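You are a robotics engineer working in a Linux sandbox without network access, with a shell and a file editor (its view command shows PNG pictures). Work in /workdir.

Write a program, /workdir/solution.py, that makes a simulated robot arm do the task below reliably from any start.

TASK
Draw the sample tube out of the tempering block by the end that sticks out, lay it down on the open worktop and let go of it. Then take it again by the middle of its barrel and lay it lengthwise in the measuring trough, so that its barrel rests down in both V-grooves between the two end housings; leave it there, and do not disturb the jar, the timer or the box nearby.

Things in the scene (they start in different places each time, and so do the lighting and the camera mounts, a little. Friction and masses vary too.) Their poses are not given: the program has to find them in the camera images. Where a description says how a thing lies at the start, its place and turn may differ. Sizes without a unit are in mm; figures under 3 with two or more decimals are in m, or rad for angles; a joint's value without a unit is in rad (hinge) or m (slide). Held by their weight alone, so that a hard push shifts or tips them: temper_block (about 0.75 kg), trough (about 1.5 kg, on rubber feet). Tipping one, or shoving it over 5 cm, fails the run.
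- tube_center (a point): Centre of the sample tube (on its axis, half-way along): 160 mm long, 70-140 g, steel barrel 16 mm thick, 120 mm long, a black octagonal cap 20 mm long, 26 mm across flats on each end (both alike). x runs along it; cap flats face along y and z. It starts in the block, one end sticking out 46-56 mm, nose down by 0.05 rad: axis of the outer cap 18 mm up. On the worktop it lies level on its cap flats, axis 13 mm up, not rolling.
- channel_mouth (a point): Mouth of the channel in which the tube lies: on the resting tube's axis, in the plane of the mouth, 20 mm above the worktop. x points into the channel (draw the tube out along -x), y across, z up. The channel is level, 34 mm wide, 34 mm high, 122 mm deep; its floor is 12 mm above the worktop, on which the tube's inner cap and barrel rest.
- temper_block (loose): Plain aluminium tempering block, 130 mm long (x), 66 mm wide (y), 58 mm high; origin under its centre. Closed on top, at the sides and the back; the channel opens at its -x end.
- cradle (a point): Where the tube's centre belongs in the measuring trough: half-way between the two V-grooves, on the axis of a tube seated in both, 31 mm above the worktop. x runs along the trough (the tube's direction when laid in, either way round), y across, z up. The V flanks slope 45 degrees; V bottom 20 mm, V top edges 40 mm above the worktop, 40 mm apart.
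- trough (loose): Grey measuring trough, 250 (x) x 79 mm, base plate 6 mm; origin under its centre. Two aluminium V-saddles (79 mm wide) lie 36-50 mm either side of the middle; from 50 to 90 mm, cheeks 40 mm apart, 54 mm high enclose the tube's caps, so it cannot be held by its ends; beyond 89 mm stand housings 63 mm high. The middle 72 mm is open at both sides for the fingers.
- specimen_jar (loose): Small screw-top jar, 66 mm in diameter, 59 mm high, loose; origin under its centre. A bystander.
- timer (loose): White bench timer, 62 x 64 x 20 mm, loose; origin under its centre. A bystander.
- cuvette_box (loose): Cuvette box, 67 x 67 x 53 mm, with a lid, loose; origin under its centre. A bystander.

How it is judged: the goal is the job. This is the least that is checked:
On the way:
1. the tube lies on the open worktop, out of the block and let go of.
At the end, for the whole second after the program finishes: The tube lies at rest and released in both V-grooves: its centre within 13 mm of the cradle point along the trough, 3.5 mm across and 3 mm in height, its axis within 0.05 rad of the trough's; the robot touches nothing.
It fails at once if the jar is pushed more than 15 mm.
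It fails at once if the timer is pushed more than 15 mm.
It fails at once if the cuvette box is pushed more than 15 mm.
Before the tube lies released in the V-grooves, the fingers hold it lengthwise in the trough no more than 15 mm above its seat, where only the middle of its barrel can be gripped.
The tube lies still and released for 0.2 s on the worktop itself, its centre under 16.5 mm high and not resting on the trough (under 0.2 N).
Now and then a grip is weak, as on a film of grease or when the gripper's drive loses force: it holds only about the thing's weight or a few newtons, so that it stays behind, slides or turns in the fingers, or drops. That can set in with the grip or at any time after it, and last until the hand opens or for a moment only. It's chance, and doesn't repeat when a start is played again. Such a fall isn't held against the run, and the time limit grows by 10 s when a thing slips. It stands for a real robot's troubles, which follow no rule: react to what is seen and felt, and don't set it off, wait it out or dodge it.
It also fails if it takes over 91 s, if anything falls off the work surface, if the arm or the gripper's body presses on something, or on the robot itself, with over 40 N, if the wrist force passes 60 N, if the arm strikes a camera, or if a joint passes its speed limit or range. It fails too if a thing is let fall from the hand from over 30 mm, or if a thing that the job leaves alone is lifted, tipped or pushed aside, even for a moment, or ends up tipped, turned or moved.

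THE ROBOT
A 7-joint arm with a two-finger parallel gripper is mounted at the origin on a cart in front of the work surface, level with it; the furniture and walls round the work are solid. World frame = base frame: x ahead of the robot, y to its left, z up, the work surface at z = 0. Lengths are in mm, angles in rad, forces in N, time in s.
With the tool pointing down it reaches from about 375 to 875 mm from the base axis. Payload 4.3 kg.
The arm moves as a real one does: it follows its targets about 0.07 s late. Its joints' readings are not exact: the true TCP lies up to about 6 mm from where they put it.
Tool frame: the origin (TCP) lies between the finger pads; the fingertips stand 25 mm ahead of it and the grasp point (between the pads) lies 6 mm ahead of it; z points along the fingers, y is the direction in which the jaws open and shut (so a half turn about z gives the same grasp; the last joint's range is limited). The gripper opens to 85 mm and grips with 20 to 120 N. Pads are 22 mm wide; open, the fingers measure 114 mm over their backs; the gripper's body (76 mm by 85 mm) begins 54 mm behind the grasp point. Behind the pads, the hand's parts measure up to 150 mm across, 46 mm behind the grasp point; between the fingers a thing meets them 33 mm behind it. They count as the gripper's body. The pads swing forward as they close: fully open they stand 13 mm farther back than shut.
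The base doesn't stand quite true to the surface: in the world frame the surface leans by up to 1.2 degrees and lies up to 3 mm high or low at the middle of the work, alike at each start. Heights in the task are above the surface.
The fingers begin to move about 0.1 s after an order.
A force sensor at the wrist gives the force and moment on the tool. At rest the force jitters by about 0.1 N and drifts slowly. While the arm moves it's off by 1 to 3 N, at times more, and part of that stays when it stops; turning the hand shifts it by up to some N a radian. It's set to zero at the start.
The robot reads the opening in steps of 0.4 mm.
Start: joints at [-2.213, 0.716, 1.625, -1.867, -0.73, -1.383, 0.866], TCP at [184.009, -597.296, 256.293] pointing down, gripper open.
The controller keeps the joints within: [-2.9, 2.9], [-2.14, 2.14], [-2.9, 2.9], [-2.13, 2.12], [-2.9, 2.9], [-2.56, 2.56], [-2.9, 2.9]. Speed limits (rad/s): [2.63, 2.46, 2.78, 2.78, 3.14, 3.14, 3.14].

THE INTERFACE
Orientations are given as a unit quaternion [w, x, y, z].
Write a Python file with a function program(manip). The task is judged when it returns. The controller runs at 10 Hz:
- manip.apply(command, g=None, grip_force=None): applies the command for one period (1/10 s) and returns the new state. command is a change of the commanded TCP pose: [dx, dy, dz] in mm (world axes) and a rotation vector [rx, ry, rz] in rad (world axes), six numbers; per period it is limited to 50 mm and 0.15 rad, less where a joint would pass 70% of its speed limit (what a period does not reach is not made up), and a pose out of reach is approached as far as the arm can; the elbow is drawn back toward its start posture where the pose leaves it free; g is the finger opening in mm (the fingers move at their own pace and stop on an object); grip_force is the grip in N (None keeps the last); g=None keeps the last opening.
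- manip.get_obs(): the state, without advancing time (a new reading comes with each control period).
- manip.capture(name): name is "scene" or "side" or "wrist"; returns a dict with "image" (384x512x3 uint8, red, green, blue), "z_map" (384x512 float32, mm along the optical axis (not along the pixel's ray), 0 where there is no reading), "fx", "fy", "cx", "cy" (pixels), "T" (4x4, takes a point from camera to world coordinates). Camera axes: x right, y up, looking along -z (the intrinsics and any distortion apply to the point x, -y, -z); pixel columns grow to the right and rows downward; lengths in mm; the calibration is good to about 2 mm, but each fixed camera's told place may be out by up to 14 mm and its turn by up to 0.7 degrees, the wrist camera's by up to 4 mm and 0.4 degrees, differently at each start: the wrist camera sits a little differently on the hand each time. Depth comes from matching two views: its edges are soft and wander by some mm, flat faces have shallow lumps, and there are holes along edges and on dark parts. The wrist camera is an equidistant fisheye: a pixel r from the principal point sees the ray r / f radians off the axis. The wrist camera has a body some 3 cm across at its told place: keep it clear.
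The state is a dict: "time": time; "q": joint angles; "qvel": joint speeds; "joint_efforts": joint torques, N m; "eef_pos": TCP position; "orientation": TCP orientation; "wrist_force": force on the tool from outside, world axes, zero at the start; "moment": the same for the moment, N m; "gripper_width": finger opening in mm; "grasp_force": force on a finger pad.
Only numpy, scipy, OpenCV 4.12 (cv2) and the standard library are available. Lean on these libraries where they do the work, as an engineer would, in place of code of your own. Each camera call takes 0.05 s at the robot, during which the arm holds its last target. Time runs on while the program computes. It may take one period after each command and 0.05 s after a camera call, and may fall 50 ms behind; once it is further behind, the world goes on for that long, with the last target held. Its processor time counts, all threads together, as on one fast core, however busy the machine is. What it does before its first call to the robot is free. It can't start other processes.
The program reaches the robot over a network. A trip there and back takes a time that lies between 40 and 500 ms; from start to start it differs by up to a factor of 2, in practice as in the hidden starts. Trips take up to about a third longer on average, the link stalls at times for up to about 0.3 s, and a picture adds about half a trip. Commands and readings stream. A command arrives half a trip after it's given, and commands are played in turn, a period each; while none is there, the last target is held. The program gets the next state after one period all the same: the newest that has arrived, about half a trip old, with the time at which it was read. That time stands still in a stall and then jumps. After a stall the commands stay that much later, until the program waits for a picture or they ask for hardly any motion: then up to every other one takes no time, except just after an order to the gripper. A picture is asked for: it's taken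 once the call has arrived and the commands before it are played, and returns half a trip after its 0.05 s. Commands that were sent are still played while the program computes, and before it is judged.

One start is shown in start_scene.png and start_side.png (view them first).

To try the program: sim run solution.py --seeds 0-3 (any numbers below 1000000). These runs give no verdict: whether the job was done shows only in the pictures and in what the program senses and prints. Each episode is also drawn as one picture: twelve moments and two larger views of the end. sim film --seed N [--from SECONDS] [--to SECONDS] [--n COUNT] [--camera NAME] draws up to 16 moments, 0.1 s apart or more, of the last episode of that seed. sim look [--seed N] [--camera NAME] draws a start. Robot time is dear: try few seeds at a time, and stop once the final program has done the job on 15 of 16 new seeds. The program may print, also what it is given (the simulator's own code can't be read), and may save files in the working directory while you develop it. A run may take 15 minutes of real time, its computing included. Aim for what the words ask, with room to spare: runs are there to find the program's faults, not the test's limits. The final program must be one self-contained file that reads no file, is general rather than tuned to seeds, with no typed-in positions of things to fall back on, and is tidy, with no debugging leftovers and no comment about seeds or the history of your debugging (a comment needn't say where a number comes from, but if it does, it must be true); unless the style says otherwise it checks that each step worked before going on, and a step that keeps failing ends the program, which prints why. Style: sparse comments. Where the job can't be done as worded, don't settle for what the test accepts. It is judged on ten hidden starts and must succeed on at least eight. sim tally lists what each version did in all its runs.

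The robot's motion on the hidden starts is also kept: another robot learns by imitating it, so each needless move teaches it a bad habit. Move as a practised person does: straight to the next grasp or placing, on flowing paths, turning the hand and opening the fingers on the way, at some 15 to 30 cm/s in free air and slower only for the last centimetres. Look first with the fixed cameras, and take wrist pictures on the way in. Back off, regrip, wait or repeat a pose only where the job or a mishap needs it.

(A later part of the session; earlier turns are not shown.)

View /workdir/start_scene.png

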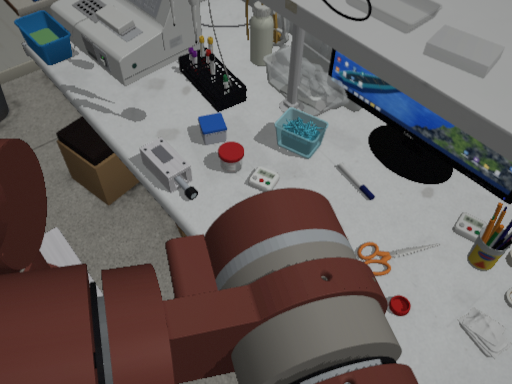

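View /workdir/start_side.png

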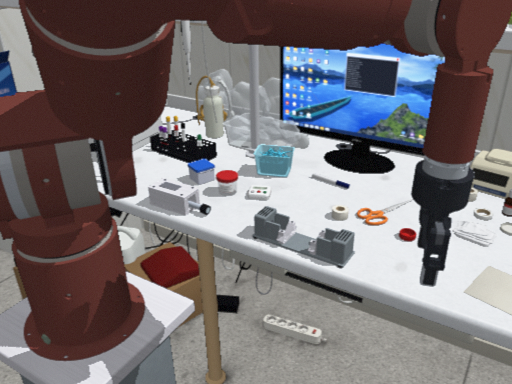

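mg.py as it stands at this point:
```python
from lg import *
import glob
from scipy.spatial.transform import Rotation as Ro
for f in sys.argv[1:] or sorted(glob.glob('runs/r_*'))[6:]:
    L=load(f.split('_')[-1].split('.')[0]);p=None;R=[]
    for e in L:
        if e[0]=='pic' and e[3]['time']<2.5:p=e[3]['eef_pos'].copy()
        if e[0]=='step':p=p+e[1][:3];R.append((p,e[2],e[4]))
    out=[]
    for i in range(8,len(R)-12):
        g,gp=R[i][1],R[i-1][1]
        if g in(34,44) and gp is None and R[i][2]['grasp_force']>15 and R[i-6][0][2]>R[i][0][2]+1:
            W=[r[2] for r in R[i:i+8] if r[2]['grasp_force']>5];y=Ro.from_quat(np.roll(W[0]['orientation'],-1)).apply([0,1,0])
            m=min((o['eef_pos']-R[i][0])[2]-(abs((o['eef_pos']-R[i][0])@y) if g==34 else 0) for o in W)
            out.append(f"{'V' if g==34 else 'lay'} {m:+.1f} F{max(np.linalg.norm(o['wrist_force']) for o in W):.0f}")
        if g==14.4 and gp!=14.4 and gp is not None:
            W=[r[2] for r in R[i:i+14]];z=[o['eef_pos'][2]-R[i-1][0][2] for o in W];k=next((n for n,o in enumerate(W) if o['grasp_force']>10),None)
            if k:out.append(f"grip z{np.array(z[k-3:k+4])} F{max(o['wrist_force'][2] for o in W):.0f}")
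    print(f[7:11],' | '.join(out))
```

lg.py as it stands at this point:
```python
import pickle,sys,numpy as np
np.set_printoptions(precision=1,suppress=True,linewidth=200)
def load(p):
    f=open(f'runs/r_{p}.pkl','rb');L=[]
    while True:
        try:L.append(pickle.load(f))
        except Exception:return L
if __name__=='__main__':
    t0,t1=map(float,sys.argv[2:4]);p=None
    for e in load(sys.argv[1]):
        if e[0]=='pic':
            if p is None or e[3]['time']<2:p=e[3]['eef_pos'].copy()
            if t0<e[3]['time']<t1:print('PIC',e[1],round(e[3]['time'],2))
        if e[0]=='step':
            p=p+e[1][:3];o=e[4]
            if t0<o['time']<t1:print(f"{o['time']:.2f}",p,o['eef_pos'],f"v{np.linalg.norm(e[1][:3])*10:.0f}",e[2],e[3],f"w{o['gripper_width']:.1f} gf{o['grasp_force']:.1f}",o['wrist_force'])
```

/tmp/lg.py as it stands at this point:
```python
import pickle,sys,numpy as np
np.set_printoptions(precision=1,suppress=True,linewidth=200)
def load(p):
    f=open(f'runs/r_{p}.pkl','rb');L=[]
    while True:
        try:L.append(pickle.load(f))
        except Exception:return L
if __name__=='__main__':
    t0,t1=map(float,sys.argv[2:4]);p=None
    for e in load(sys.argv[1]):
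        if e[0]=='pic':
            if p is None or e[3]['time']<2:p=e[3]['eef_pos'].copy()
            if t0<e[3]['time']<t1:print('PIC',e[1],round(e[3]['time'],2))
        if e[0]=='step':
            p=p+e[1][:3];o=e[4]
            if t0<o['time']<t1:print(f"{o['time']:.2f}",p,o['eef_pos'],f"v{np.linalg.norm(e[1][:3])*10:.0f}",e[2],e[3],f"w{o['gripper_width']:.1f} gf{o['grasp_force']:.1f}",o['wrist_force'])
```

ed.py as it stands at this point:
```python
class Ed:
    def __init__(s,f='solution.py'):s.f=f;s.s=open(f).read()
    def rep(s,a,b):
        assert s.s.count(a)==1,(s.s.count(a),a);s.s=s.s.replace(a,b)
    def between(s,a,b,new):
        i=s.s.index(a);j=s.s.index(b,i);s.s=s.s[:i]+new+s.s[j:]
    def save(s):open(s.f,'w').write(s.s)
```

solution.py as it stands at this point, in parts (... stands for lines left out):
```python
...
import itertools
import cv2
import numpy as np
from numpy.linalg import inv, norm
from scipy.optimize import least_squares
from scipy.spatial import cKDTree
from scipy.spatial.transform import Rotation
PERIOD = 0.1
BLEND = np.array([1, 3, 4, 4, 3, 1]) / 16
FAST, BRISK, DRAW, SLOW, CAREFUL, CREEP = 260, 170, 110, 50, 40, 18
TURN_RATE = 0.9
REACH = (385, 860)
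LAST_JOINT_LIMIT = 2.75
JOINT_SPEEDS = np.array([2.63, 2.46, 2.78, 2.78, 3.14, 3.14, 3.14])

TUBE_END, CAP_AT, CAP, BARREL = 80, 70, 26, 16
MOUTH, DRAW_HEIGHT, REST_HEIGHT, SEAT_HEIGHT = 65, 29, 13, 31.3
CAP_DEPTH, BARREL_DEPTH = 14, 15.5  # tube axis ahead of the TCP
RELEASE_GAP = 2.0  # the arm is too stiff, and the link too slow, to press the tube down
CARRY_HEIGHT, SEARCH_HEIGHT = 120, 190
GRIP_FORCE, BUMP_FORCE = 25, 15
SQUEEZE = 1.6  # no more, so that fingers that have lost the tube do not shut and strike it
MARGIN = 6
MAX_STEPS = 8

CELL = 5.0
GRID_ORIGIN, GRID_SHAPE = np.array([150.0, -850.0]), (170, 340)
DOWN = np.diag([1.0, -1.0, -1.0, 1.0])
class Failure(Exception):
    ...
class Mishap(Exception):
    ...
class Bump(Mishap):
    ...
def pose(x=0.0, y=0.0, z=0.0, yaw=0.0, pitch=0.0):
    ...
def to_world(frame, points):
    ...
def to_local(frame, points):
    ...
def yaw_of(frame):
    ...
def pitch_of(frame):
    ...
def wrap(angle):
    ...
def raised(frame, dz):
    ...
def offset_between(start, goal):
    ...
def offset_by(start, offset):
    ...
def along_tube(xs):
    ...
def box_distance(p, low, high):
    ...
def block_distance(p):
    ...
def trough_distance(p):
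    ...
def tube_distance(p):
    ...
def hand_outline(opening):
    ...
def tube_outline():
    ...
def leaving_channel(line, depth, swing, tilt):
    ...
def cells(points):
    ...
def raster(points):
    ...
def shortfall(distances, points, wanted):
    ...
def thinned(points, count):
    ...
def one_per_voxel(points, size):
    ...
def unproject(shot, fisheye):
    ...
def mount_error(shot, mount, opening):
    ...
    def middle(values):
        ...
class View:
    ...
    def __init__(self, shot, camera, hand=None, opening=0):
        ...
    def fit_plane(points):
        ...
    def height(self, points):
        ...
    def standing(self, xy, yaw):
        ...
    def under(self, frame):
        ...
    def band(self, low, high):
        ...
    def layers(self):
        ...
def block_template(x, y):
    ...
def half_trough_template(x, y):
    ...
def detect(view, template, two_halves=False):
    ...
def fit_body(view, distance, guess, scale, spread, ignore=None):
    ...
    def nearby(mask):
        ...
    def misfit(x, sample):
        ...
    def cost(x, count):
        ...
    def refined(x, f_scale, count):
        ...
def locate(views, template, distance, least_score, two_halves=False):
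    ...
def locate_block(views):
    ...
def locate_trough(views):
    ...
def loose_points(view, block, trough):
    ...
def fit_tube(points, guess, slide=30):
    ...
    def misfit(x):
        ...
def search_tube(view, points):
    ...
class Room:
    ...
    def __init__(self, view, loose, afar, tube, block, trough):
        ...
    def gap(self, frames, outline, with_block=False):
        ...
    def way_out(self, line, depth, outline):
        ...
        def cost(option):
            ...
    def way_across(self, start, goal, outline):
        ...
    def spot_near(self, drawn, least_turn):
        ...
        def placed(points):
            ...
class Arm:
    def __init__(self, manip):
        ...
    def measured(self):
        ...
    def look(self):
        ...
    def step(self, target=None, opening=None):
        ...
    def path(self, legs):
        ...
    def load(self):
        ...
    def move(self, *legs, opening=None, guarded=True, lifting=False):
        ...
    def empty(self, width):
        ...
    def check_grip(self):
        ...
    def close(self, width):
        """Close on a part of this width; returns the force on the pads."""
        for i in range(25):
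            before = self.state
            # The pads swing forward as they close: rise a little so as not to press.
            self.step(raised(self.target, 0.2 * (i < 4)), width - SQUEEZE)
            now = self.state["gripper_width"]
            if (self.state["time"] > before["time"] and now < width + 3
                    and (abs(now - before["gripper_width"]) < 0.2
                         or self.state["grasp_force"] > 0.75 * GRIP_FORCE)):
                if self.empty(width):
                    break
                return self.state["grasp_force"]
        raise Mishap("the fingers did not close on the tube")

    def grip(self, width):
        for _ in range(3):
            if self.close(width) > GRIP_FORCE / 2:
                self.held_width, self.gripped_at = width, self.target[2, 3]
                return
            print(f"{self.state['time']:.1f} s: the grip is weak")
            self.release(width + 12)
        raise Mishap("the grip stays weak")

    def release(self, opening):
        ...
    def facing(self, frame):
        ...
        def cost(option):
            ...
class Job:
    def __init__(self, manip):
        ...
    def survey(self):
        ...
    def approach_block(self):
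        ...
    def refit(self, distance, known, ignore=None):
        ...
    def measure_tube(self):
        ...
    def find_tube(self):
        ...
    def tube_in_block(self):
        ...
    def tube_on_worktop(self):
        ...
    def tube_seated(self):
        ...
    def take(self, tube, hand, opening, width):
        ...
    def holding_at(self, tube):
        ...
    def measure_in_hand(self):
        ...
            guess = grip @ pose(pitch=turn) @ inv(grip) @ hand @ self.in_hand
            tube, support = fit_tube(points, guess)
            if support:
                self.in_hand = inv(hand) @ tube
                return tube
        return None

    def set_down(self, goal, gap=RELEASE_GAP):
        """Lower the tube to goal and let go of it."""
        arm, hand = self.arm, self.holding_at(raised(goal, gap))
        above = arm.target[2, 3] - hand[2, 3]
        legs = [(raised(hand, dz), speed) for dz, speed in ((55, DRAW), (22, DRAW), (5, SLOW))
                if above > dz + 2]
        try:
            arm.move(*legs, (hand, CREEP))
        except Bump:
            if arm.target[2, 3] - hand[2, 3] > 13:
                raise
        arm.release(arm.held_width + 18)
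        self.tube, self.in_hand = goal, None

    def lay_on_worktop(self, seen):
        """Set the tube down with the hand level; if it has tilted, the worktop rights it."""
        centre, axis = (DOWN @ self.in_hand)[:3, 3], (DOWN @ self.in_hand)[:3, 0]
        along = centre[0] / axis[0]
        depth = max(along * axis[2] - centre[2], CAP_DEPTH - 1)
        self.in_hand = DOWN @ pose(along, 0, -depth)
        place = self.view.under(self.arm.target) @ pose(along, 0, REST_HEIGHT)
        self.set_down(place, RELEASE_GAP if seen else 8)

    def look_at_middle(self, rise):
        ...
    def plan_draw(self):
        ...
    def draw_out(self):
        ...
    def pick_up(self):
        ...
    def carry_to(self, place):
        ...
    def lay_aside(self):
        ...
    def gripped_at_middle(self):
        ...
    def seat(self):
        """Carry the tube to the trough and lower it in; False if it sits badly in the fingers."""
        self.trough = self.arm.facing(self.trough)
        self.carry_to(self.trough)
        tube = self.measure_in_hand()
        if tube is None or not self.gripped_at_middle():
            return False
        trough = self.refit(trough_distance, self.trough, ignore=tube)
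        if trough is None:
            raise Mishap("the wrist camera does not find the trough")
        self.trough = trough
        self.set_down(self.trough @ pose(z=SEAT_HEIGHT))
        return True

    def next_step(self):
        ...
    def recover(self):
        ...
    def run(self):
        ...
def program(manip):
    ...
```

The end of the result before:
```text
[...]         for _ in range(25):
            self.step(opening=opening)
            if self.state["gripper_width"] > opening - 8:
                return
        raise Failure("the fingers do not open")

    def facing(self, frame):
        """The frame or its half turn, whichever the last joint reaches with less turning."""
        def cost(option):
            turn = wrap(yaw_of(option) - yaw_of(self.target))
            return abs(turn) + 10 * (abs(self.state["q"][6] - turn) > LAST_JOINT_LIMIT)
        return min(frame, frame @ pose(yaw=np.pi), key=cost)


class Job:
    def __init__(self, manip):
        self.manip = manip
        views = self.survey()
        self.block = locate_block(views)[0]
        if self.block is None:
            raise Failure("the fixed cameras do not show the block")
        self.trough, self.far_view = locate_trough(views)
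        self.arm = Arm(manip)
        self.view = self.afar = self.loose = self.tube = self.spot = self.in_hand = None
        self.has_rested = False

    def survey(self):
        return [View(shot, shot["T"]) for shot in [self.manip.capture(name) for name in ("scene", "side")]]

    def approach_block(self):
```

```bash
cd /workdir && ls -t runs/r_* | head -5; python3 mg.py | tail -25; P=$(ls -t runs/r_* | head -1 | sed 's/.*_//;s/.pkl//'); python3 lg.py $P 5 26
```

```text
runs/r_3698.pkl
runs/r_3443.pkl
runs/r_3424.pkl
runs/r_3254.pkl
runs/r_3253.pkl
1770 lay +0.4 F2 | grip z[0.7 0.7 0.7 0.7 0.7 0.7 0.7] F8 | grip z[0.6 0.6 0.6 0.6 0.6 0.6 0.6] F9 | grip z[0.6 0.5 0.6 0.6 0.6 0.6 0.6] F9 | V -1.5 F2
1816 lay +0.3 F1 | grip z[ 0.1 -0.4 -0.8 -0.5  0.2  0.8  1. ] F1 | grip z[0.7 0.6 0.6 0.6 0.6 0.6 0.6] F5 | grip z[0.7 0.6 0.6 0.6 0.6 0.6 0.6] F5 | V +0.0 F1
1847 lay +0.5 F1 | grip z[0.6 0.6 0.5 0.5 0.5 0.5 0.5] F11 | V -1.5 F1
1891 lay +0.3 F1 | grip z[0.4 0.3 0.3 0.4 0.4 0.4 0.4] F9 | V -0.0 F1 | grip z[0.3 0.6 0.8 0.8 0.9 1.  0.9] F1 | V +0.1 F1
1960 lay -0.3 F3 | grip z[0.6 0.6 0.6 0.6 0.6 0.6 0.6] F11 | grip z[0.5 0.5 0.5 0.5 0.5 0.5 0.5] F11 | grip z[0.6 0.6 0.6 0.6 0.6 0.6 0.6] F11 | V -1.7 F1
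2967 
2986 lay +0.2 F2 | grip z[0.7 0.7 0.7 0.7 0.7 0.7 0.7] F8 | V -0.4 F1
3006 lay +0.2 F1 | grip z[0.7 0.7 0.7 0.7 0.7 0.7 0.7] F8 | grip z[0.5 0.5 0.5 0.5 0.5 0.5 0.5] F9 | V -0.2 F1
3029 lay +0.1 F2 | grip z[0.8 0.7 0.7 0.7 0.7 0.8 0.8] F9 | V -0.7 F1
3160 lay -0.0 F1 | grip z[0.7 0.6 0.6 0.7 0.7 0.7 0.7] F10 | V -1.6 F1
3179 lay +0.2 F1 | grip z[0.8 0.7 0.7 0.7 0.7 0.7 0.7] F9 | V -0.2 F1
3253 lay +0.2 F2 | grip z[0.6 0.6 0.6 0.6 0.6 0.6 0.6] F11 | grip z[-0.2 -0.2 -0.2 -0.2 -0.2 -0.2 -0.2] F10 | grip z[0.6 0.6 0.6 0.6 0.6 0.6 0.6] F4 | V +0.2 F2
3254 lay +0.4 F1 | grip z[0.7 0.6 0.6 0.6 0.6 0.6 0.6] F11 | grip z[0.5 0.5 0.5 0.5 0.5 0.5 0.5] F11 | grip z[0.5 0.5 0.7 0.9 1.  1.  0.9] F0 | V -0.0 F1
3424 
3443 
3698 lay +0.4 F1 | grip z[0.8 0.6 0.6 0.6 0.6 0.6 0.6] F12 | V +0.2 F1
PIC wrist 5.17
5.46 [491.9 -24.6 151.4] [492.  -25.2 152.5] v10 44 25 w85.4 gf0.0 [0.  0.5 0.4]
5.55 [491.7 -23.8 147.5] [492.  -25.3 152.5] v39 44 25 w85.4 gf0.0 [-0.3  0.9  0.4]
5.62 [491.3 -22.4 139.8] [492.  -25.3 152.4] v78 44 25 w85.4 gf0.0 [-0.1  1.   0.5]
5.69 [490.8 -20.3 128.3] [492.1 -25.5 152.1] v117 44 25 w83.1 gf0.0 [0.4 0.9 0.1]
5.69 [490.2 -18.2 113.8] [492.1 -25.5 152.1] v146 44 25 w83.1 gf0.0 [0.4 0.9 0.1]
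5.96 [489.8 -16.5  98.3] [491.9 -25.1 140.4] v156 44 25 w45.5 gf0.0 [ 0.9  0.8 -0.2]
6.03 [489.5 -15.4  83.2] [490.2 -24.9 137.4] v151 44 25 w44.0 gf0.0 [-0.4  0.2 -0.1]
6.15 [489.2 -14.7  69.6] [491.5 -21.3 134.7] v136 44 25 w44.0 gf0.0 [0.1 0.8 2.1]
6.24 [489.1 -14.3  58.1] [494.2 -17.7 125.4] v115 44 25 w44.0 gf0.0 [0.4 0.5 0.7]
6.34 [489.  -13.9  49.1] [492.3 -17.6 109.1] v90 44 25 w44.0 gf0.0 [ 0.3 -0.7 -0.2]
6.45 [488.9 -13.7  42.6] [490.  -16.5  90.4] v65 44 25 w44.0 gf0.0 [0.4 0.4 0. ]
6.55 [488.8 -13.5  38. ] [488.7 -14.1  74.9] v46 44 25 w44.0 gf0.0 [0.6 0.6 0. ]
6.65 [488.8 -13.4  35. ] [488.4 -13.3  62. ] v30 44 25 w44.0 gf0.0 [0.8 0.5 0. ]
6.74 [488.8 -13.3  33.5] [488.6 -13.3  52.8] v15 44 25 w44.0 gf0.0 [-0.4  0.3  0. ]
6.83 [488.8 -13.3  32.9] [488.8 -13.3  45.8] v6 44 25 w44.0 gf0.0 [-0.1 -0.  -0.4]
6.95 [488.8 -13.3  32.7] [489.1 -13.2  39.8] v2 44 25 w44.0 gf0.0 [ 0.1  0.3 -0.1]
7.06 [488.8 -13.3  32.9] [489.4 -13.4  36.4] v2 24.4 25 w44.0 gf0.0 [ 0.6 -0.1 -0.1]
7.15 [488.8 -13.3  33.1] [489.4 -13.5  34.7] v2 24.4 25 w44.0 gf0.0 [ 0.4  0.5 -0. ]
7.25 [488.8 -13.3  33.3] [489.4 -13.5  33.7] v2 24.4 25 w44.0 gf0.0 [ 0.6 -0.   0.1]
7.36 [488.8 -13.3  33.5] [489.4 -13.4  33.4] v2 24.4 25 w41.7 gf0.0 [ 0.5 -0.   0.4]
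7.45 [488.8 -13.3  33.5] [489.4 -13.4  33.4] v0 24.4 25 w28.2 gf0.0 [0.3 0.2 0.3]
7.55 [488.8 -13.3  33.5] [489.4 -13.4  33.4] v0 24.4 25 w25.2 gf25.8 [0.4 0.1 1.2]
7.66 [488.8 -13.6  33.6] [489.4 -13.4  33.4] v3 None 25 w25.2 gf25.8 [0.1 0.  1.5]
7.75 [488.8 -14.9  34. ] [489.4 -13.4  33.4] v13 None 25 w25.2 gf25.8 [ 0.1 -0.   1.5]
7.85 [488.9 -17.9  34.9] [489.4 -13.4  33.4] v32 None 25 w25.2 gf25.8 [0.2 0.1 1.5]
7.95 [489.1 -23.3  36.4] [489.4 -13.4  33.4] v56 None 25 w25.2 gf25.8 [ 0.1 -0.   1.2]
8.05 [489.4 -31.   38.4] [489.4 -13.4  33.4] v80 None 25 w25.2 gf25.8 [0.5 0.1 1.4]
8.15 [489.7 -40.3  40.6] [489.1 -14.2  33.5] v96 None 25 w25.2 gf25.8 [0.5 0.7 0.3]
8.24 [490.1 -50.6  42.5] [488.  -17.4  34.2] v105 None 25 w25.2 gf25.7 [0.3 0.1 0.1]
8.34 [490.4 -61.3  43.8] [488.  -23.7  36.2] v107 None 25 w25.2 gf25.6 [ 0.5  0.6 -0.7]
8.43 [490.7 -72.   44.5] [489.2 -32.9  38.9] v107 None 25 w25.2 gf25.6 [ 0.4  0.6 -0.2]
8.55 [490.9 -82.7  44.7] [490.3 -46.5  42.2] v108 None 25 w25.2 gf25.6 [ 0.6  0.6 -0.7]
8.65 [491.2 -93.5  44.8] [490.7 -57.3  43.9] v108 None 25 w25.2 gf25.6 [ 0.2  0.4 -0.3]
8.75 [ 491.5 -104.    44.9] [490.9 -67.5  44.8] v105 None 25 w25.2 gf25.6 [-0.5  1.1 -1. ]
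8.85 [ 491.7 -113.4   45. ] [491.  -79.3  45.6] v94 None 25 w25.2 gf25.6 [-0.1  0.4 -0.2]
8.96 [ 491.9 -121.1   45.1] [491.2 -93.   46.5] v77 None 25 w25.2 gf25.6 [ 0.4  0.  -0.5]
9.05 [ 492.  -127.1   45.2] [ 491.7 -102.4   46.7] v60 None 25 w25.2 gf25.6 [ 0.6  0.6 -0.3]
9.15 [ 492.4 -131.6   45.2] [ 492.2 -111.1   46.2] v45 None 25 w25.2 gf25.6 [-0.3  0.6 -0.7]
9.22 [ 493.7 -134.7   45.2] [ 492.2 -117.1   45.6] v34 None 25 w25.2 gf25.6 [ 0.   0.2 -0.7]
9.34 [ 495.9 -136.7   45.2] [ 492.  -125.1   45.2] v31 None 25 w25.2 gf25.6 [-0.4  0.9 -0.8]
9.45 [ 498.6 -137.7   45.2] [ 492.2 -130.5   45.2] v28 None 25 w25.2 gf25.6 [ 0.4  0.3 -0.6]
9.54 [ 500.9 -138.    45.2] [ 492.9 -133.6   45.4] v24 None 25 w25.2 gf25.6 [ 0.1  0.1 -0.3]
9.65 [ 502.4 -137.9   45.2] [ 494.9 -136.    45.5] v14 None 25 w25.2 gf25.6 [-0.5  0.8 -0.9]
9.75 [ 502.8 -137.9   45.2] [ 497.9 -137.1   45.5] v4 None 25 w25.2 gf25.6 [-0.6  0.3 -0.7]
PIC wrist 10.2
10.30 [ 502.8 -137.9   44.9] [ 503.1 -137.8   45.1] v3 None 25 w25.2 gf25.6 [ 0.4  0.5 -0.7]
10.38 [ 502.8 -137.8   43.8] [ 503.1 -137.8   45.1] v11 None 25 w25.2 gf25.6 [ 0.2  0.5 -0.8]
10.50 [ 502.9 -137.7   41.9] [ 503.1 -137.8   45.1] v20 None 25 w25.2 gf25.6 [ 0.3  0.2 -0.8]
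10.60 [ 503.  -137.6   39.3] [ 503.1 -137.8   45.1] v25 None 25 w25.2 gf25.6 [ 0.4  0.2 -0.7]
10.70 [ 503.1 -137.6   36.7] [ 502.7 -138.2   44.3] v26 None 25 w25.2 gf25.6 [ 0.3  0.1 -0.2]
10.78 [ 503.1 -137.5   34.6] [ 501.6 -138.9   42.9] v21 None 25 w25.2 gf25.6 [ 0.3  0.4 -0.4]
10.91 [ 503.1 -137.5   33.2] [ 501.7 -138.8   39. ] v13 None 25 w25.2 gf25.6 [ 0.1  0.2 -0.6]
10.97 [ 503.1 -137.5   32.4] [ 501.9 -138.4   36.9] v8 None 25 w25.2 gf25.6 [-0.3  0.1 -0.6]
11.10 [ 503.1 -137.5   32. ] [ 502.6 -137.6   34. ] v4 None 25 w25.2 gf25.6 [ 0.2  0.3 -0.7]
11.21 [ 503.1 -137.5   31.9] [ 503.  -137.3   32.6] v1 None 25 w25.2 gf25.6 [ 0.   0.5 -1.1]
11.31 [ 503.1 -137.5   31.9] [ 503.2 -137.4   32.3] v0 44 25 w25.2 gf25.6 [ 0.3  0.3 -0.7]
11.40 [ 503.1 -137.5   31.9] [ 503.4 -137.6   32.3] v0 44 25 w25.2 gf25.6 [ 0.3  0.2 -0.6]
11.50 [ 503.1 -137.5   31.9] [ 503.5 -137.7   32.3] v0 44 25 w25.2 gf25.6 [ 0.3  0.4 -1. ]
11.60 [ 503.1 -137.5   31.9] [ 503.5 -137.7   32.3] v0 44 25 w33.8 gf0.0 [0.2 0.5 0.3]
11.70 [ 503.1 -137.5   31.9] [ 503.5 -137.7   32.3] v0 44 25 w44.0 gf0.0 [0.2 0.3 0.2]
11.80 [ 503.1 -137.5   32.9] [ 503.6 -137.7   32.3] v9 None 25 w44.0 gf0.0 [0.3 0.4 0.5]
11.90 [ 503.1 -137.5   36.6] [ 503.5 -137.7   32.2] v37 None 25 w44.0 gf0.0 [0.4 0.5 0.6]
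12.00 [ 503.  -136.9   43.4] [ 503.4 -137.7   32. ] v69 None 25 w44.0 gf0.0 [0.1 0.6 0.1]
12.09 [ 502.5 -134.    51.9] [ 503.4 -137.7   32. ] v90 None 25 w44.0 gf0.0 [0.2 0.7 0.2]
12.21 [ 501.5 -127.7   60. ] [ 503.6 -137.7   34.2] v103 None 25 w44.0 gf0.0 [ 0.9  0.2 -0.4]
12.30 [ 499.8 -117.7   65.6] [ 502.8 -136.3   40.5] v115 None 25 w44.0 gf0.0 [ 0.5  0.1 -0.3]
12.40 [ 497.6 -104.7   68.4] [ 505.  -133.2   51.2] v134 None 25 w44.0 gf0.0 [0.4 0.1 0.4]
12.47 [495.4 -91.2  69.7] [ 507.1 -130.5   59.9] v137 None 25 w44.0 gf0.0 [ 0.4 -0.7  0.2]
12.60 [493.5 -80.2  70.6] [ 504.7 -121.9   69.1] v112 None 25 w44.0 gf0.0 [-0.2 -1.5  1.1]
12.71 [492.3 -72.9  71.2] [ 499.5 -106.2   70.6] v75 None 25 w44.0 gf0.0 [ 0.1 -0.   0.7]
12.80 [491.7 -69.3  71.5] [494.3 -92.5  70.2] v37 None 25 w44.0 gf0.0 [-0.2  0.1 -0.2]
12.90 [491.5 -68.3  71.6] [491.9 -79.9  70.4] v9 None 25 w44.0 gf0.0 [0.7 0.5 0.3]
PIC wrist 13.3
13.42 [491.5 -68.3  70.6] [491.9 -67.5  71.8] v10 38 25 w44.0 gf0.0 [ 0.3 -0.  -0. ]
13.51 [491.4 -68.3  67.3] [491.9 -67.5  71.7] v34 38 25 w44.0 gf0.0 [ 0.3 -0.3  0.4]
13.62 [491.3 -68.3  61.5] [492.  -67.5  71.7] v57 38 25 w44.0 gf0.0 [ 0.1 -0.2  0.2]
13.70 [491.1 -68.3  54. ] [492.5 -68.2  71.6] v75 38 25 w38.0 gf0.0 [ 0.2 -0.   0.4]
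13.80 [490.9 -68.4  46.1] [492.6 -69.9  69.4] v79 38 25 w38.0 gf0.0 [0.3 0.7 0.5]
13.90 [490.8 -68.4  39.7] [492.  -70.8  63.8] v64 38 25 w38.0 gf0.0 [ 0.1 -0.1  0.2]
14.02 [490.8 -68.5  35.2] [491.3 -70.1  53.5] v45 38 25 w38.0 gf0.0 [-0.4  0.4  0.3]
14.09 [490.7 -68.5  32.2] [490.4 -69.3  46.4] v29 38 25 w38.0 gf0.0 [0.  0.6 0.2]
14.19 [490.7 -68.5  30.7] [489.5 -68.5  38.5] v15 38 25 w38.0 gf0.0 [ 0.1  0.4 -0.6]
14.32 [490.7 -68.6  30.1] [489.6 -68.1  33.1] v6 38 25 w38.0 gf0.0 [0.4 0.4 0.4]
14.42 [490.7 -68.6  29.9] [490.3 -68.2  31.4] v2 38 25 w38.0 gf0.0 [0.4 0.4 0.4]
14.52 [490.7 -68.6  30.1] [490.8 -68.6  30.9] v2 14.4 25 w38.0 gf0.0 [0.4 0.3 0.3]
14.60 [490.7 -68.6  30.3] [490.9 -68.8  30.7] v2 14.4 25 w38.0 gf0.0 [0.  0.3 0.2]
14.72 [490.7 -68.6  30.5] [490.9 -68.8  30.6] v2 14.4 25 w38.0 gf0.0 [-0.   0.4  0.2]
14.79 [490.7 -68.6  30.7] [490.9 -68.8  30.5] v2 14.4 25 w32.0 gf0.0 [0.1 0.4 0.3]
14.91 [490.7 -68.6  30.7] [490.9 -68.8  30.5] v0 14.4 25 w15.4 gf10.8 [-1.4  0.5  6.5]
14.99 [490.7 -68.6  30.7] [490.9 -68.8  30.6] v0 14.4 25 w15.0 gf24.1 [-1.6  1.4 11.6]
15.11 [490.7 -68.6  31.8] [490.9 -68.8  30.6] v10 None 25 w15.0 gf24.1 [-1.1  1.6 11.6]
15.21 [490.7 -68.6  35.8] [490.9 -68.8  30.6] v40 None 25 w15.0 gf24.1 [-1.4  1.1 11.8]
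15.31 [490.7 -68.6  43.9] [490.9 -68.8  30.6] v81 None 25 w15.0 gf24.1 [-1.3  1.4 11.4]
15.39 [490.7 -68.6  56. ] [490.9 -68.8  30.6] v121 None 25 w15.0 gf23.9 [-1.7  1.6  8.7]
15.51 [490.7 -68.6  71.2] [490.5 -68.9  33.3] v152 None 25 w15.0 gf23.4 [ 0.3  0.2 -1.9]
15.60 [490.6 -70.2  86.4] [489.  -68.   40.4] v153 None 25 w15.0 gf23.4 [ 0.6  0.5 -1.4]
15.71 [490.3 -76.5  98.9] [489.7 -66.9  55.2] v139 None 25 w15.0 gf23.4 [ 1.1  0.3 -0.6]
15.78 [489.6 -88.9 107.6] [490.  -67.1  66.3] v152 None 25 w15.0 gf23.4 [ 0.4  0.9 -1.1]
15.78 [ 488.6 -107.5  112.7] [490.  -67.1  66.3] v193 None 25 w15.0 gf23.4 [ 0.4  0.9 -1.1]
16.01 [ 487.3 -130.7  115. ] [488.3 -74.4 100.7] v233 None 25 w15.0 gf23.4 [-0.7  0.9  0.4]
16.10 [ 486.  -155.4  116.4] [491.4 -77.9 104.3] v248 None 25 w15.0 gf23.4 [ 0.5  1.4 -1.2]
16.20 [ 484.6 -180.1  117.8] [488.6 -87.  106. ] v248 None 25 w15.0 gf23.4 [ 0.   1.6 -1.6]
16.30 [ 483.2 -204.8  119.2] [ 486.  -104.3  109.8] v248 None 25 w15.0 gf23.4 [-0.3  0.4 -0.5]
16.40 [ 481.9 -229.5  120.7] [ 486.1 -127.7  113.5] v248 None 25 w15.0 gf23.4 [-0.2  0.7 -0.5]
16.50 [ 480.6 -252.6  122. ] [ 485.6 -152.9  116.6] v232 None 25 w15.0 gf23.4 [ 0.2 -0.4 -0.7]
16.61 [ 479.6 -271.2  123.1] [ 484.6 -179.6  118.6] v186 None 25 w15.0 gf23.4 [0.2 1.  0.2]
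16.71 [ 478.9 -283.5  123.8] [ 483.3 -204.   119.7] v124 None 25 w15.0 gf23.4 [-0.4  0.8  0.1]
16.81 [ 478.6 -289.7  124.1] [ 481.9 -228.6  120.8] v62 None 25 w15.0 gf23.4 [ 0.1  0.9 -1.7]
16.91 [ 478.5 -291.2  124.2] [ 480.1 -252.6  122.1] v15 None 25 w15.0 gf23.4 [-0.2 -0.  -0.2]
PIC wrist 17.41
17.61 [ 478.3 -291.4  123.6] [ 479.8 -292.1  124.2] v7 None 25 w15.0 gf23.4 [-0.  -0.1 -0.5]
17.72 [ 477.7 -292.   121.1] [ 478.8 -291.7  123.8] v27 None 25 w15.0 gf23.4 [ 0.5 -0.  -0.8]
17.80 [ 476.8 -293.   116. ] [ 478.5 -291.4  123.7] v53 None 25 w15.0 gf23.4 [ 0.3  0.1 -0.9]
17.92 [ 475.7 -294.   108.2] [ 478.  -291.3  123.3] v79 None 25 w15.0 gf23.4 [ 0.8  0.1 -0.4]
18.02 [ 474.9 -294.9   98.6] [ 477.1 -290.8  121.7] v97 None 25 w15.0 gf23.4 [ 0.4  0.4 -0.8]
18.11 [ 474.4 -295.4   88.7] [ 477.3 -292.   118.7] v98 None 25 w15.0 gf23.4 [-0.1  0.9  0.3]
18.22 [ 474.3 -295.5   80. ] [ 476.7 -294.7  109.9] v87 None 25 w15.0 gf23.4 [ 0.4  0.3 -1.1]
18.31 [ 474.3 -295.5   72.8] [ 475.7 -294.4   99.4] v73 None 25 w15.0 gf23.4 [ 0.1  0.2 -0.9]
18.42 [ 474.3 -295.5   67. ] [ 474.3 -294.5   88. ] v58 None 25 w15.0 gf23.4 [ 0.1  0.4 -1. ]
18.52 [ 474.3 -295.5   62.6] [ 473.  -296.7   78.9] v44 None 25 w15.0 gf23.4 [ 0.4 -0.1 -0.8]
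18.62 [ 474.3 -295.5   59.2] [ 472.5 -297.3   71.8] v34 None 25 w15.0 gf23.4 [ 0.2 -0.1 -0.2]
18.71 [ 474.3 -295.5   56.7] [ 473.3 -296.5   66.9] v25 None 25 w15.0 gf23.4 [-0.2  0.  -0.7]
18.82 [ 474.3 -295.5   55.1] [ 474.5 -295.6   62.6] v16 None 25 w15.0 gf23.4 [ 0.4  0.6 -0.5]
18.91 [ 474.3 -295.5   54.2] [ 474.9 -295.4   59.8] v9 None 25 w15.0 gf23.4 [-0.   0.1 -0.9]
19.01 [ 474.3 -295.5   53.7] [ 474.8 -295.6   57.3] v4 None 25 w15.0 gf23.4 [ 0.4  0.4 -0.7]
19.12 [ 474.3 -295.5   53.6] [ 474.5 -295.6   55.2] v1 None 25 w15.0 gf23.4 [-0.1  0.3 -0.8]
19.23 [ 474.3 -295.5   53.6] [ 474.5 -295.6   54.3] v0 34 25 w15.0 gf23.4 [-0.5 -0.3 -0.7]
19.30 [ 474.3 -295.5   53.6] [ 474.4 -295.6   54. ] v0 34 25 w15.0 gf23.4 [ 0.3  0.4 -0.6]
19.42 [ 474.3 -295.5   53.6] [ 474.3 -295.8   53.9] v0 34 25 w15.0 gf23.4 [ 0.3  0.4 -0.4]
19.52 [ 474.3 -295.5   53.6] [ 474.1 -295.8   53.9] v0 34 25 w23.3 gf0.0 [0.2 0.  0.7]
19.62 [ 474.3 -295.5   53.6] [ 474.4 -295.3   53.9] v0 34 25 w33.8 gf0.0 [0.7 0.6 0.5]
19.73 [ 474.3 -295.5   54.5] [ 475.1 -294.7   53.8] v9 None 25 w33.8 gf0.0 [-0.1  0.3  0.3]
19.82 [ 474.3 -295.5   58.1] [ 475.2 -294.8   53.8] v36 None 25 w33.8 gf0.0 [0.2 0.6 0.6]
19.92 [ 474.3 -295.5   65.3] [ 474.9 -295.4   53.8] v72 None 25 w33.8 gf0.0 [0.7 0.8 0.6]
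20.02 [ 474.4 -295.3   76.1] [ 474.9 -295.5   53.7] v108 None 25 w33.8 gf0.0 [0.2 0.3 0.2]
20.12 [ 474.5 -294.9   88.6] [ 475.1 -295.4   55.3] v125 None 25 w33.8 gf0.0 [ 0.2 -0.2 -0.8]
20.22 [ 474.6 -294.3   99.2] [ 473.4 -294.9   61.8] v107 None 25 w33.8 gf0.0 [ 0.4 -0.4 -0.4]
20.31 [ 474.7 -293.7  106.3] [ 472.8 -294.    72.4] v71 None 25 w33.8 gf0.0 [ 0.7 -0.   0.7]
20.39 [ 474.8 -293.3  109.8] [ 472.5 -293.5   84.1] v35 None 25 w33.8 gf0.0 [-0.  -0.3  0.6]
20.51 [ 474.8 -293.1  110.7] [ 472.9 -293.5   99.5] v9 None 25 w33.8 gf0.0 [0.3 0.7 0.4]
PIC wrist 20.91
PIC scene 21.28
PIC side 21.55
```

```bash
cd /workdir && cp solution.py v17.py && python3 - <<'E'
from ed import Ed
e=Ed()
e.rep("""RELEASE_GAP = 2.0  # the arm is too stiff, and the link too slow, to press the tube down
""","""REST_GAP, SEAT_GAP = 2.0, 3.5  # at release: the arm is too stiff to press the tube down
CLOSING_RISE = (0.2, 0.2, 0.3, 0.5, 0.6, 0.6)  # the pads swing forward as they close
""")
e.rep("""        for i in range(25):
            before = self.state
            # The pads swing forward as they close: rise a little so as not to press.
            self.step(raised(self.target, 0.2 * (i < 4)), width - SQUEEZE)
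""","""        for rise in CLOSING_RISE + (0,) * 20:
            before = self.state
            self.step(raised(self.target, rise), width - SQUEEZE)
""")
e.rep("""    def grip(self, width):
        for _ in range(3):
""","""    def grip(self, width):
        start = self.target
        for _ in range(3):
""")
e.rep("""            self.release(width + 12)
""","""            self.release(width + 12)
            self.move((start, SLOW))
""")
e.rep("def set_down(self, goal, gap=RELEASE_GAP):","def set_down(self, goal, gap):")
e.rep("RELEASE_GAP if seen else 8","REST_GAP if seen else 8")
e.rep("self.set_down(self.trough @ pose(z=SEAT_HEIGHT))","self.set_down(self.trough @ pose(z=SEAT_HEIGHT), SEAT_GAP)")
e.save()
E
grep -n RELEASE_GAP solution.py; cat solution.py devtail.py > dev.py; sim run dev.py --seeds 210-212; python3 mg.py $(ls -t runs/r_* | head -3)
```

```text
seed 210: ran (25.77 s, 0.99 s of it while the program computed)
  peaks (forces smoothed over 0.04 s; joint_speed as a share of its limit): {'wrist_N': 10.83, 'joint_speed': 0.33}
  printed:
    3858
    5.9 tube True lvl [21.3  5.9] blk [41.  -0.2 21.3 -0.8  5.9] trough [ 398.6 -121.1   21.3  292.8    5.9] spot None
    5.9 block [ 516.4  109.1   -2.5 -151.6   -1.6] trough [ 504.  -348.     4.9  183.1    1.4] mount [  78.4    1.4 -118.3]
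    5.9 plan open 44 legs 8 [50, 40, 40, 40, 40, 40, 40, 110] [239.9 -22.2  43.  -11.9  -0. ]
    8.0 grip 25.6 21.4 err [ 0.2  0.6 -1.2 -0.  -0. ] [-0.3 -0.5  0.9]
    12.5 inhand True [-70.   -0.2 -15.4   0.5  -1. ] [ -0.    0.2 -14.7]
    14.0 spot [171. -40.   0.   0.  -0.] [ 485.8  -63.8    0.5 -151.6   -1.6]
    15.6 tube True lvl [13.  -0.1] blk [170.2 -39.4  13.3   0.3  -0.1] trough [280.1 -56.2  13.3 293.9  -0.1] spot [-0.8  0.6 13.3  0.3 -0.1]
    17.4 grip 15.0 24.2 err [ 0.1 -0.1 -1.9 -0.  -0. ] [-1.   0.1 11.1]
    20.0 inhand True [ -1.8   0.  -16.2   0.3  -0.3] [ 68.2   0.2 -16. ]
    20.0 refit [ 498.7 -349.6    3.  -130.8   -1.7]
    23.5 tube True lvl [31.7 -0. ] blk [458.7 -42.4  29.3  20.8  -0.2] trough [ 1.7 -0.1 31.3  0.   0.1] spot [287.7  -2.4  29.3  20.8  -0.2]
    Done: the tube lies in both V-grooves.
seed 211: ran (24.9 s, 0.85 s of it while the program computed)
  peaks (forces smoothed over 0.04 s; joint_speed as a share of its limit): {'wrist_N': 10.63, 'joint_speed': 0.33}
  printed:
    3857
    6.2 tube True lvl [20.9  4.9] blk [38.3 -0.7 20.9 -2.   4.9] trough [ 465.5   93.    20.9 -290.5    4.9] spot None
    6.2 block [ 502.7  199.    -2.2 -151.4   -0.9] trough [ 502.9 -314.     2.5  137.1    1.1] mount [  74.1    4.3 -118. ]
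    6.3 plan open 44 legs 8 [50, 110, 110, 110, 110, 110, 110, 110] [241.   0.  43.   0.   0.]
    8.4 grip 25.2 25.7 err [ 0.1  0.8 -1.8 -0.   0. ] [ 0.5 -0.6  1.3]
    10.9 inhand True [-69.5   0.  -15.   -0.1  -0.5] [  0.5  -0.1 -14.7]
    12.5 spot [171.   0.  -0.   0.  -0.] [ 512.4   28.3   -0.7 -151.4   -0.9]
    14.2 tube True lvl [12.9 -0.1] blk [170.9   1.1  13.1  -0.3  -0.1] trough [ 337.7   57.6   13.1 -288.7   -0.1] spot [-0.1  1.1 13.1 -0.3 -0.1]
    15.9 grip 15.0 23.3 err [ 0.2  0.1 -1.8 -0.  -0. ] [-0.5 -0.4 10.5]
    18.8 inhand True [ -1.6   0.  -16.2  -0.3  -0.3] [ 68.4  -0.2 -16. ]
    18.8 refit [ 501.7 -314.9    2.6 -178.7   -1.6]
    22.5 tube True lvl [31.7 -0. ] blk [513.7 -30.6  31.5 -27.   -0.4] trough [ 0.9 -0.3 31.4  0.3  0.1] spot [342.7 -30.7  31.5 -27.   -0.4]
    Done: the tube lies in both V-grooves.
seed 212: ran (22.92 s, 0.88 s of it while the program computed)
  peaks (forces smoothed over 0.04 s; joint_speed as a share of its limit): {'wrist_N': 9.56, 'joint_speed': 0.46}
  printed:
    3859
    5.6 tube True lvl [21.6  6.2] blk [39.4  2.  21.6 -1.   6.2] trough [ 399.3 -118.2   21.6  294.8    6.2] spot None
    5.6 block [ 440.5  162.8   -0.2 -146.    -0.4] trough [ 450.  -292.6    1.8  186.6    0.2] mount [  79.2    5.9 -116.6]
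    5.6 plan open 44 legs 8 [50, 110, 110, 110, 110, 110, 110, 110] [241.  -0.  43.   0.  -0.]
    7.7 grip 25.2 25.7 err [-0.1  1.2 -1.1  0.   0. ] [-0.2 -0.   1.1]
    9.8 inhand True [-68.3  -1.3 -15.7   1.8  -1.3] [  1.6  -0.  -14.7]
    11.3 spot [171.  -0.  -0.   0.  -0.] [ 459.4   -7.2    0.4 -146.    -0.4]
    12.9 tube True lvl [13. -0.] blk [171.8   0.8  13.4   1.4  -0.1] trough [269.4 -92.8  13.4 297.1  -0.1] spot [ 0.8  0.8 13.4  1.4 -0.1]
    14.7 grip 15.0 24.2 err [ 0.1  0.6 -1.7  0.  -0. ] [-1.1  0.5  9.6]
    17.3 inhand True [ -1.1  -0.2 -16.3   0.2  -0. ] [ 68.9   0.  -16.3]
    17.4 refit [ 449.3 -295.     3.5 -127.5   -0.6]
    20.8 tube True lvl [31.7  0. ] blk [457.5 -41.7  33.3  18.8  -0.3] trough [ 1.7 -0.2 31.6  0.4  0.1] spot [286.5 -41.8  33.3  18.8  -0.3]
    Done: the tube lies in both V-grooves.
seed 210 drawn, picture: /workdir/pics/film_43_210.png
seed 211 drawn, picture: /workdir/pics/film_43_211.png
seed 212 drawn, picture: /workdir/pics/film_43_212.png
3 run
3858 lay +0.1 F1 | grip z[0.6 0.5 0.5 0.5 0.5 0.5 0.5] F11 | V -1.6 F1
3857 lay +0.3 F2 | grip z[0.7 0.6 0.6 0.6 0.6 0.6 0.6] F11 | V -0.6 F1
3859 lay +0.4 F1 | grip z[0.9 0.7 0.7 0.7 0.7 0.7 0.7] F10 | V -0.7 F1
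```

```bash
cd /workdir && python3 lg.py 3858 16.4 18.3; echo; python3 lg.py 3859 13.8 15.6; echo;  python3 lg.py 3858 20.8 22.6
```

```text
16.47 [486.5 -62.4  31.5] [485.9 -63.   46.7] v29 38 25 w38.0 gf0.0 [-0.  -0.2  0.4]
16.57 [486.5 -62.4  30. ] [485.2 -62.3  38.7] v15 38 25 w38.0 gf0.0 [ 0.2 -0.5 -0.2]
16.66 [486.5 -62.5  29.4] [485.1 -62.   33.9] v6 38 25 w38.0 gf0.0 [-0.6 -0.4  0.3]
16.77 [486.5 -62.5  29.2] [485.6 -62.   31.1] v2 38 25 w38.0 gf0.0 [-0.4 -0.6  0.2]
16.85 [486.5 -62.5  29.4] [486.  -62.3  30.3] v2 14.4 25 w38.0 gf0.0 [-0.1 -0.7  0.5]
16.97 [486.5 -62.5  29.6] [486.3 -62.6  29.9] v2 14.4 25 w38.0 gf0.0 [-0.1 -0.5  0.4]
17.07 [486.5 -62.5  29.9] [486.4 -62.6  29.8] v3 14.4 25 w38.0 gf0.0 [ 0.  -0.2  0.2]
17.17 [486.5 -62.5  30.4] [486.4 -62.6  29.7] v5 14.4 25 w34.6 gf0.0 [-0.  -0.5  0.1]
17.27 [486.5 -62.5  31. ] [486.4 -62.6  29.7] v6 14.4 25 w19.6 gf0.0 [-0.1 -0.6  0.4]
17.37 [486.5 -62.5  31.6] [486.4 -62.6  29.7] v6 14.4 25 w15.0 gf24.2 [-1.   0.1 11.1]
17.48 [486.5 -62.5  32.6] [486.4 -62.6  29.7] v10 None 25 w15.0 gf24.2 [-1.1  0.2 11. ]
17.57 [486.5 -62.5  36.8] [486.4 -62.6  29.7] v41 None 25 w15.0 gf24.2 [-1.3  0.3 11. ]
17.63 [486.5 -62.5  45.1] [486.4 -62.6  29.7] v83 None 25 w15.0 gf24.2 [-1.3  0.2 11.2]
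17.77 [486.5 -62.5  57.5] [486.5 -62.8  30.2] v124 None 25 w15.0 gf23.7 [-0.  -0.5 -0.7]
17.86 [486.5 -62.8  72.8] [485.5 -62.7  32.5] v153 None 25 w15.0 gf23.7 [-0.6 -0.4 -1.4]
17.97 [486.7 -65.5  87.8] [484.7 -61.5  40. ] v152 None 25 w15.0 gf23.7 [-0.7 -0.4 -2. ]
18.06 [487.2 -73.2  99.7] [485.1 -61.1  51.1] v142 None 25 w15.0 gf23.7 [-0.3 -0.3 -1.6]
18.17 [488.1 -87.3 107.7] [485.1 -61.8  68.2] v162 None 25 w15.0 gf23.7 [-0.2 -0.9 -0.7]
18.27 [ 489.4 -107.3  112.1] [484.8 -63.6  84.6] v206 None 25 w15.0 gf23.7 [-0.3  0.3  0.4]

13.87 [460.6  -7.7  30.1] [458.9  -8.3  36.4] v15 38 25 w38.0 gf0.0 [-0.4  0.  -0.5]
13.97 [460.6  -7.7  29.4] [459.2  -7.6  32.4] v6 38 25 w38.0 gf0.0 [-0.3 -0.4 -0.4]
14.07 [460.6  -7.7  29.3] [460.1  -7.5  30.7] v2 38 25 w38.0 gf0.0 [-0.2  0.1 -0.2]
14.17 [460.6  -7.7  29.5] [460.8  -7.7  30.3] v2 14.4 25 w38.0 gf0.0 [ 0.2 -0.2 -0.6]
14.27 [460.6  -7.7  29.7] [461.1  -7.8  30.2] v2 14.4 25 w38.0 gf0.0 [ 0.1 -0.1 -0.2]
14.37 [460.6  -7.7  30. ] [461.1  -7.8  30. ] v3 14.4 25 w38.0 gf0.0 [-0.2 -0.1  0.2]
14.46 [460.6  -7.7  30.5] [461.1  -7.8  29.9] v5 14.4 25 w30.8 gf0.0 [-0.1 -0.1 -0.1]
14.57 [460.6  -7.7  31.1] [461.1  -7.8  30. ] v6 14.4 25 w15.4 gf10.7 [-2.  -0.2  4.3]
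14.67 [460.6  -7.7  31.7] [461.1  -7.8  30. ] v6 14.4 25 w15.0 gf24.2 [-1.1  0.5  9.6]
14.77 [460.6  -7.7  32.7] [461.1  -7.8  30. ] v10 None 25 w15.0 gf24.2 [-1.1  0.3  9.3]
14.87 [460.6  -7.7  36.9] [461.1  -7.8  30. ] v41 None 25 w15.0 gf24.2 [-1.   0.5  9.3]
14.97 [460.6  -7.7  45.2] [461.2  -7.8  30. ] v83 None 25 w15.0 gf23.6 [-0.1  0.1  1. ]
15.07 [460.6  -7.7  57.6] [460.9  -8.   31.1] v124 None 25 w15.0 gf23.6 [ 0.2  0.1 -1.6]
15.18 [460.6  -8.1  72.9] [459.4  -8.7  35.4] v153 None 25 w15.0 gf23.6 [-0.6  0.3 -1.7]
15.27 [460.5 -10.8  87.8] [458.9  -8.8  43.3] v152 None 25 w15.0 gf23.6 [-0.   0.1 -2. ]
15.38 [460.2 -18.6  99.6] [458.1  -7.9  57.5] v141 None 25 w15.0 gf23.6 [-0.4 -0.4 -1.3]
15.47 [459.7 -32.7 107.5] [456.6  -8.   73.3] v162 None 25 w15.0 gf23.6 [ 0.6  0.  -1.2]
15.57 [459.  -52.8 111.7] [456.4 -10.8  89.2] v205 None 25 w15.0 gf23.6 [-0.6  0.8 -0.3]

20.84 [ 499.5 -350.5   73.3] [ 498.4 -351.5  100.1] v74 None 25 w15.0 gf23.7 [-0.2 -1.4 -0.2]
20.94 [ 499.5 -350.5   67.5] [ 497.6 -351.4   89.3] v58 None 25 w15.0 gf23.7 [-0.2 -0.5 -0.6]
21.04 [ 499.5 -350.5   63. ] [ 498.3 -350.1   79.9] v44 None 25 w15.0 gf23.7 [ 0.2 -0.7 -0.6]
21.15 [ 499.5 -350.5   59.6] [ 499.2 -349.5   72.7] v34 None 25 w15.0 gf23.7 [-0.4  0.  -0.5]
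21.25 [ 499.5 -350.5   57. ] [ 499.8 -350.2   67.7] v26 None 25 w15.0 gf23.7 [ 0.3 -0.3 -0.4]
21.35 [ 499.5 -350.5   55.4] [ 499.7 -350.5   63.5] v16 None 25 w15.0 gf23.7 [-0.5 -0.3 -1. ]
21.43 [ 499.5 -350.5   54.5] [ 499.6 -350.5   61.3] v9 None 25 w15.0 gf23.7 [ 0.1 -0.8 -0.8]
21.54 [ 499.5 -350.5   54.1] [ 499.8 -350.8   58.3] v4 None 25 w15.0 gf23.7 [-0.1  0.1 -0.4]
21.64 [ 499.5 -350.5   54. ] [ 499.8 -350.8   56.2] v1 None 25 w15.0 gf23.7 [-0.5 -0.2 -0.6]
21.73 [ 499.5 -350.5   54. ] [ 499.9 -350.5   54.9] v0 34 25 w15.0 gf23.7 [ 0.1  0.2 -0.4]
21.84 [ 499.5 -350.5   54. ] [ 500.6 -350.5   54.3] v0 34 25 w15.0 gf23.7 [-0.2 -0.3 -0.7]
21.95 [ 499.5 -350.5   54. ] [ 501.4 -350.5   54.2] v0 34 25 w15.0 gf23.7 [ 0.8 -0.2 -0.1]
22.03 [ 499.5 -350.5   54. ] [ 501.3 -350.5   54.3] v0 34 25 w16.2 gf0.0 [-0.2 -0.5 -0. ]
22.15 [ 499.5 -350.5   54. ] [ 500.4 -350.6   54.3] v0 34 25 w32.7 gf0.0 [ 0.1 -0.4 -0.2]
22.25 [ 499.5 -350.5   54.9] [ 500.2 -350.6   54.2] v9 None 25 w33.8 gf0.0 [ 0.2  0.  -0.1]
22.34 [ 499.5 -350.5   58.4] [ 500.  -350.6   54.1] v36 None 25 w33.8 gf0.0 [ 0.3  0.1 -0.2]
22.44 [ 499.5 -350.5   65.5] [ 499.8 -350.6   54.1] v71 None 25 w33.8 gf0.0 [ 0.   0.1 -0.1]
22.53 [ 499.5 -350.3   76.1] [ 499.7 -350.5   54.3] v106 None 25 w33.8 gf0.0 [-0.1 -0.4  0.4]
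```

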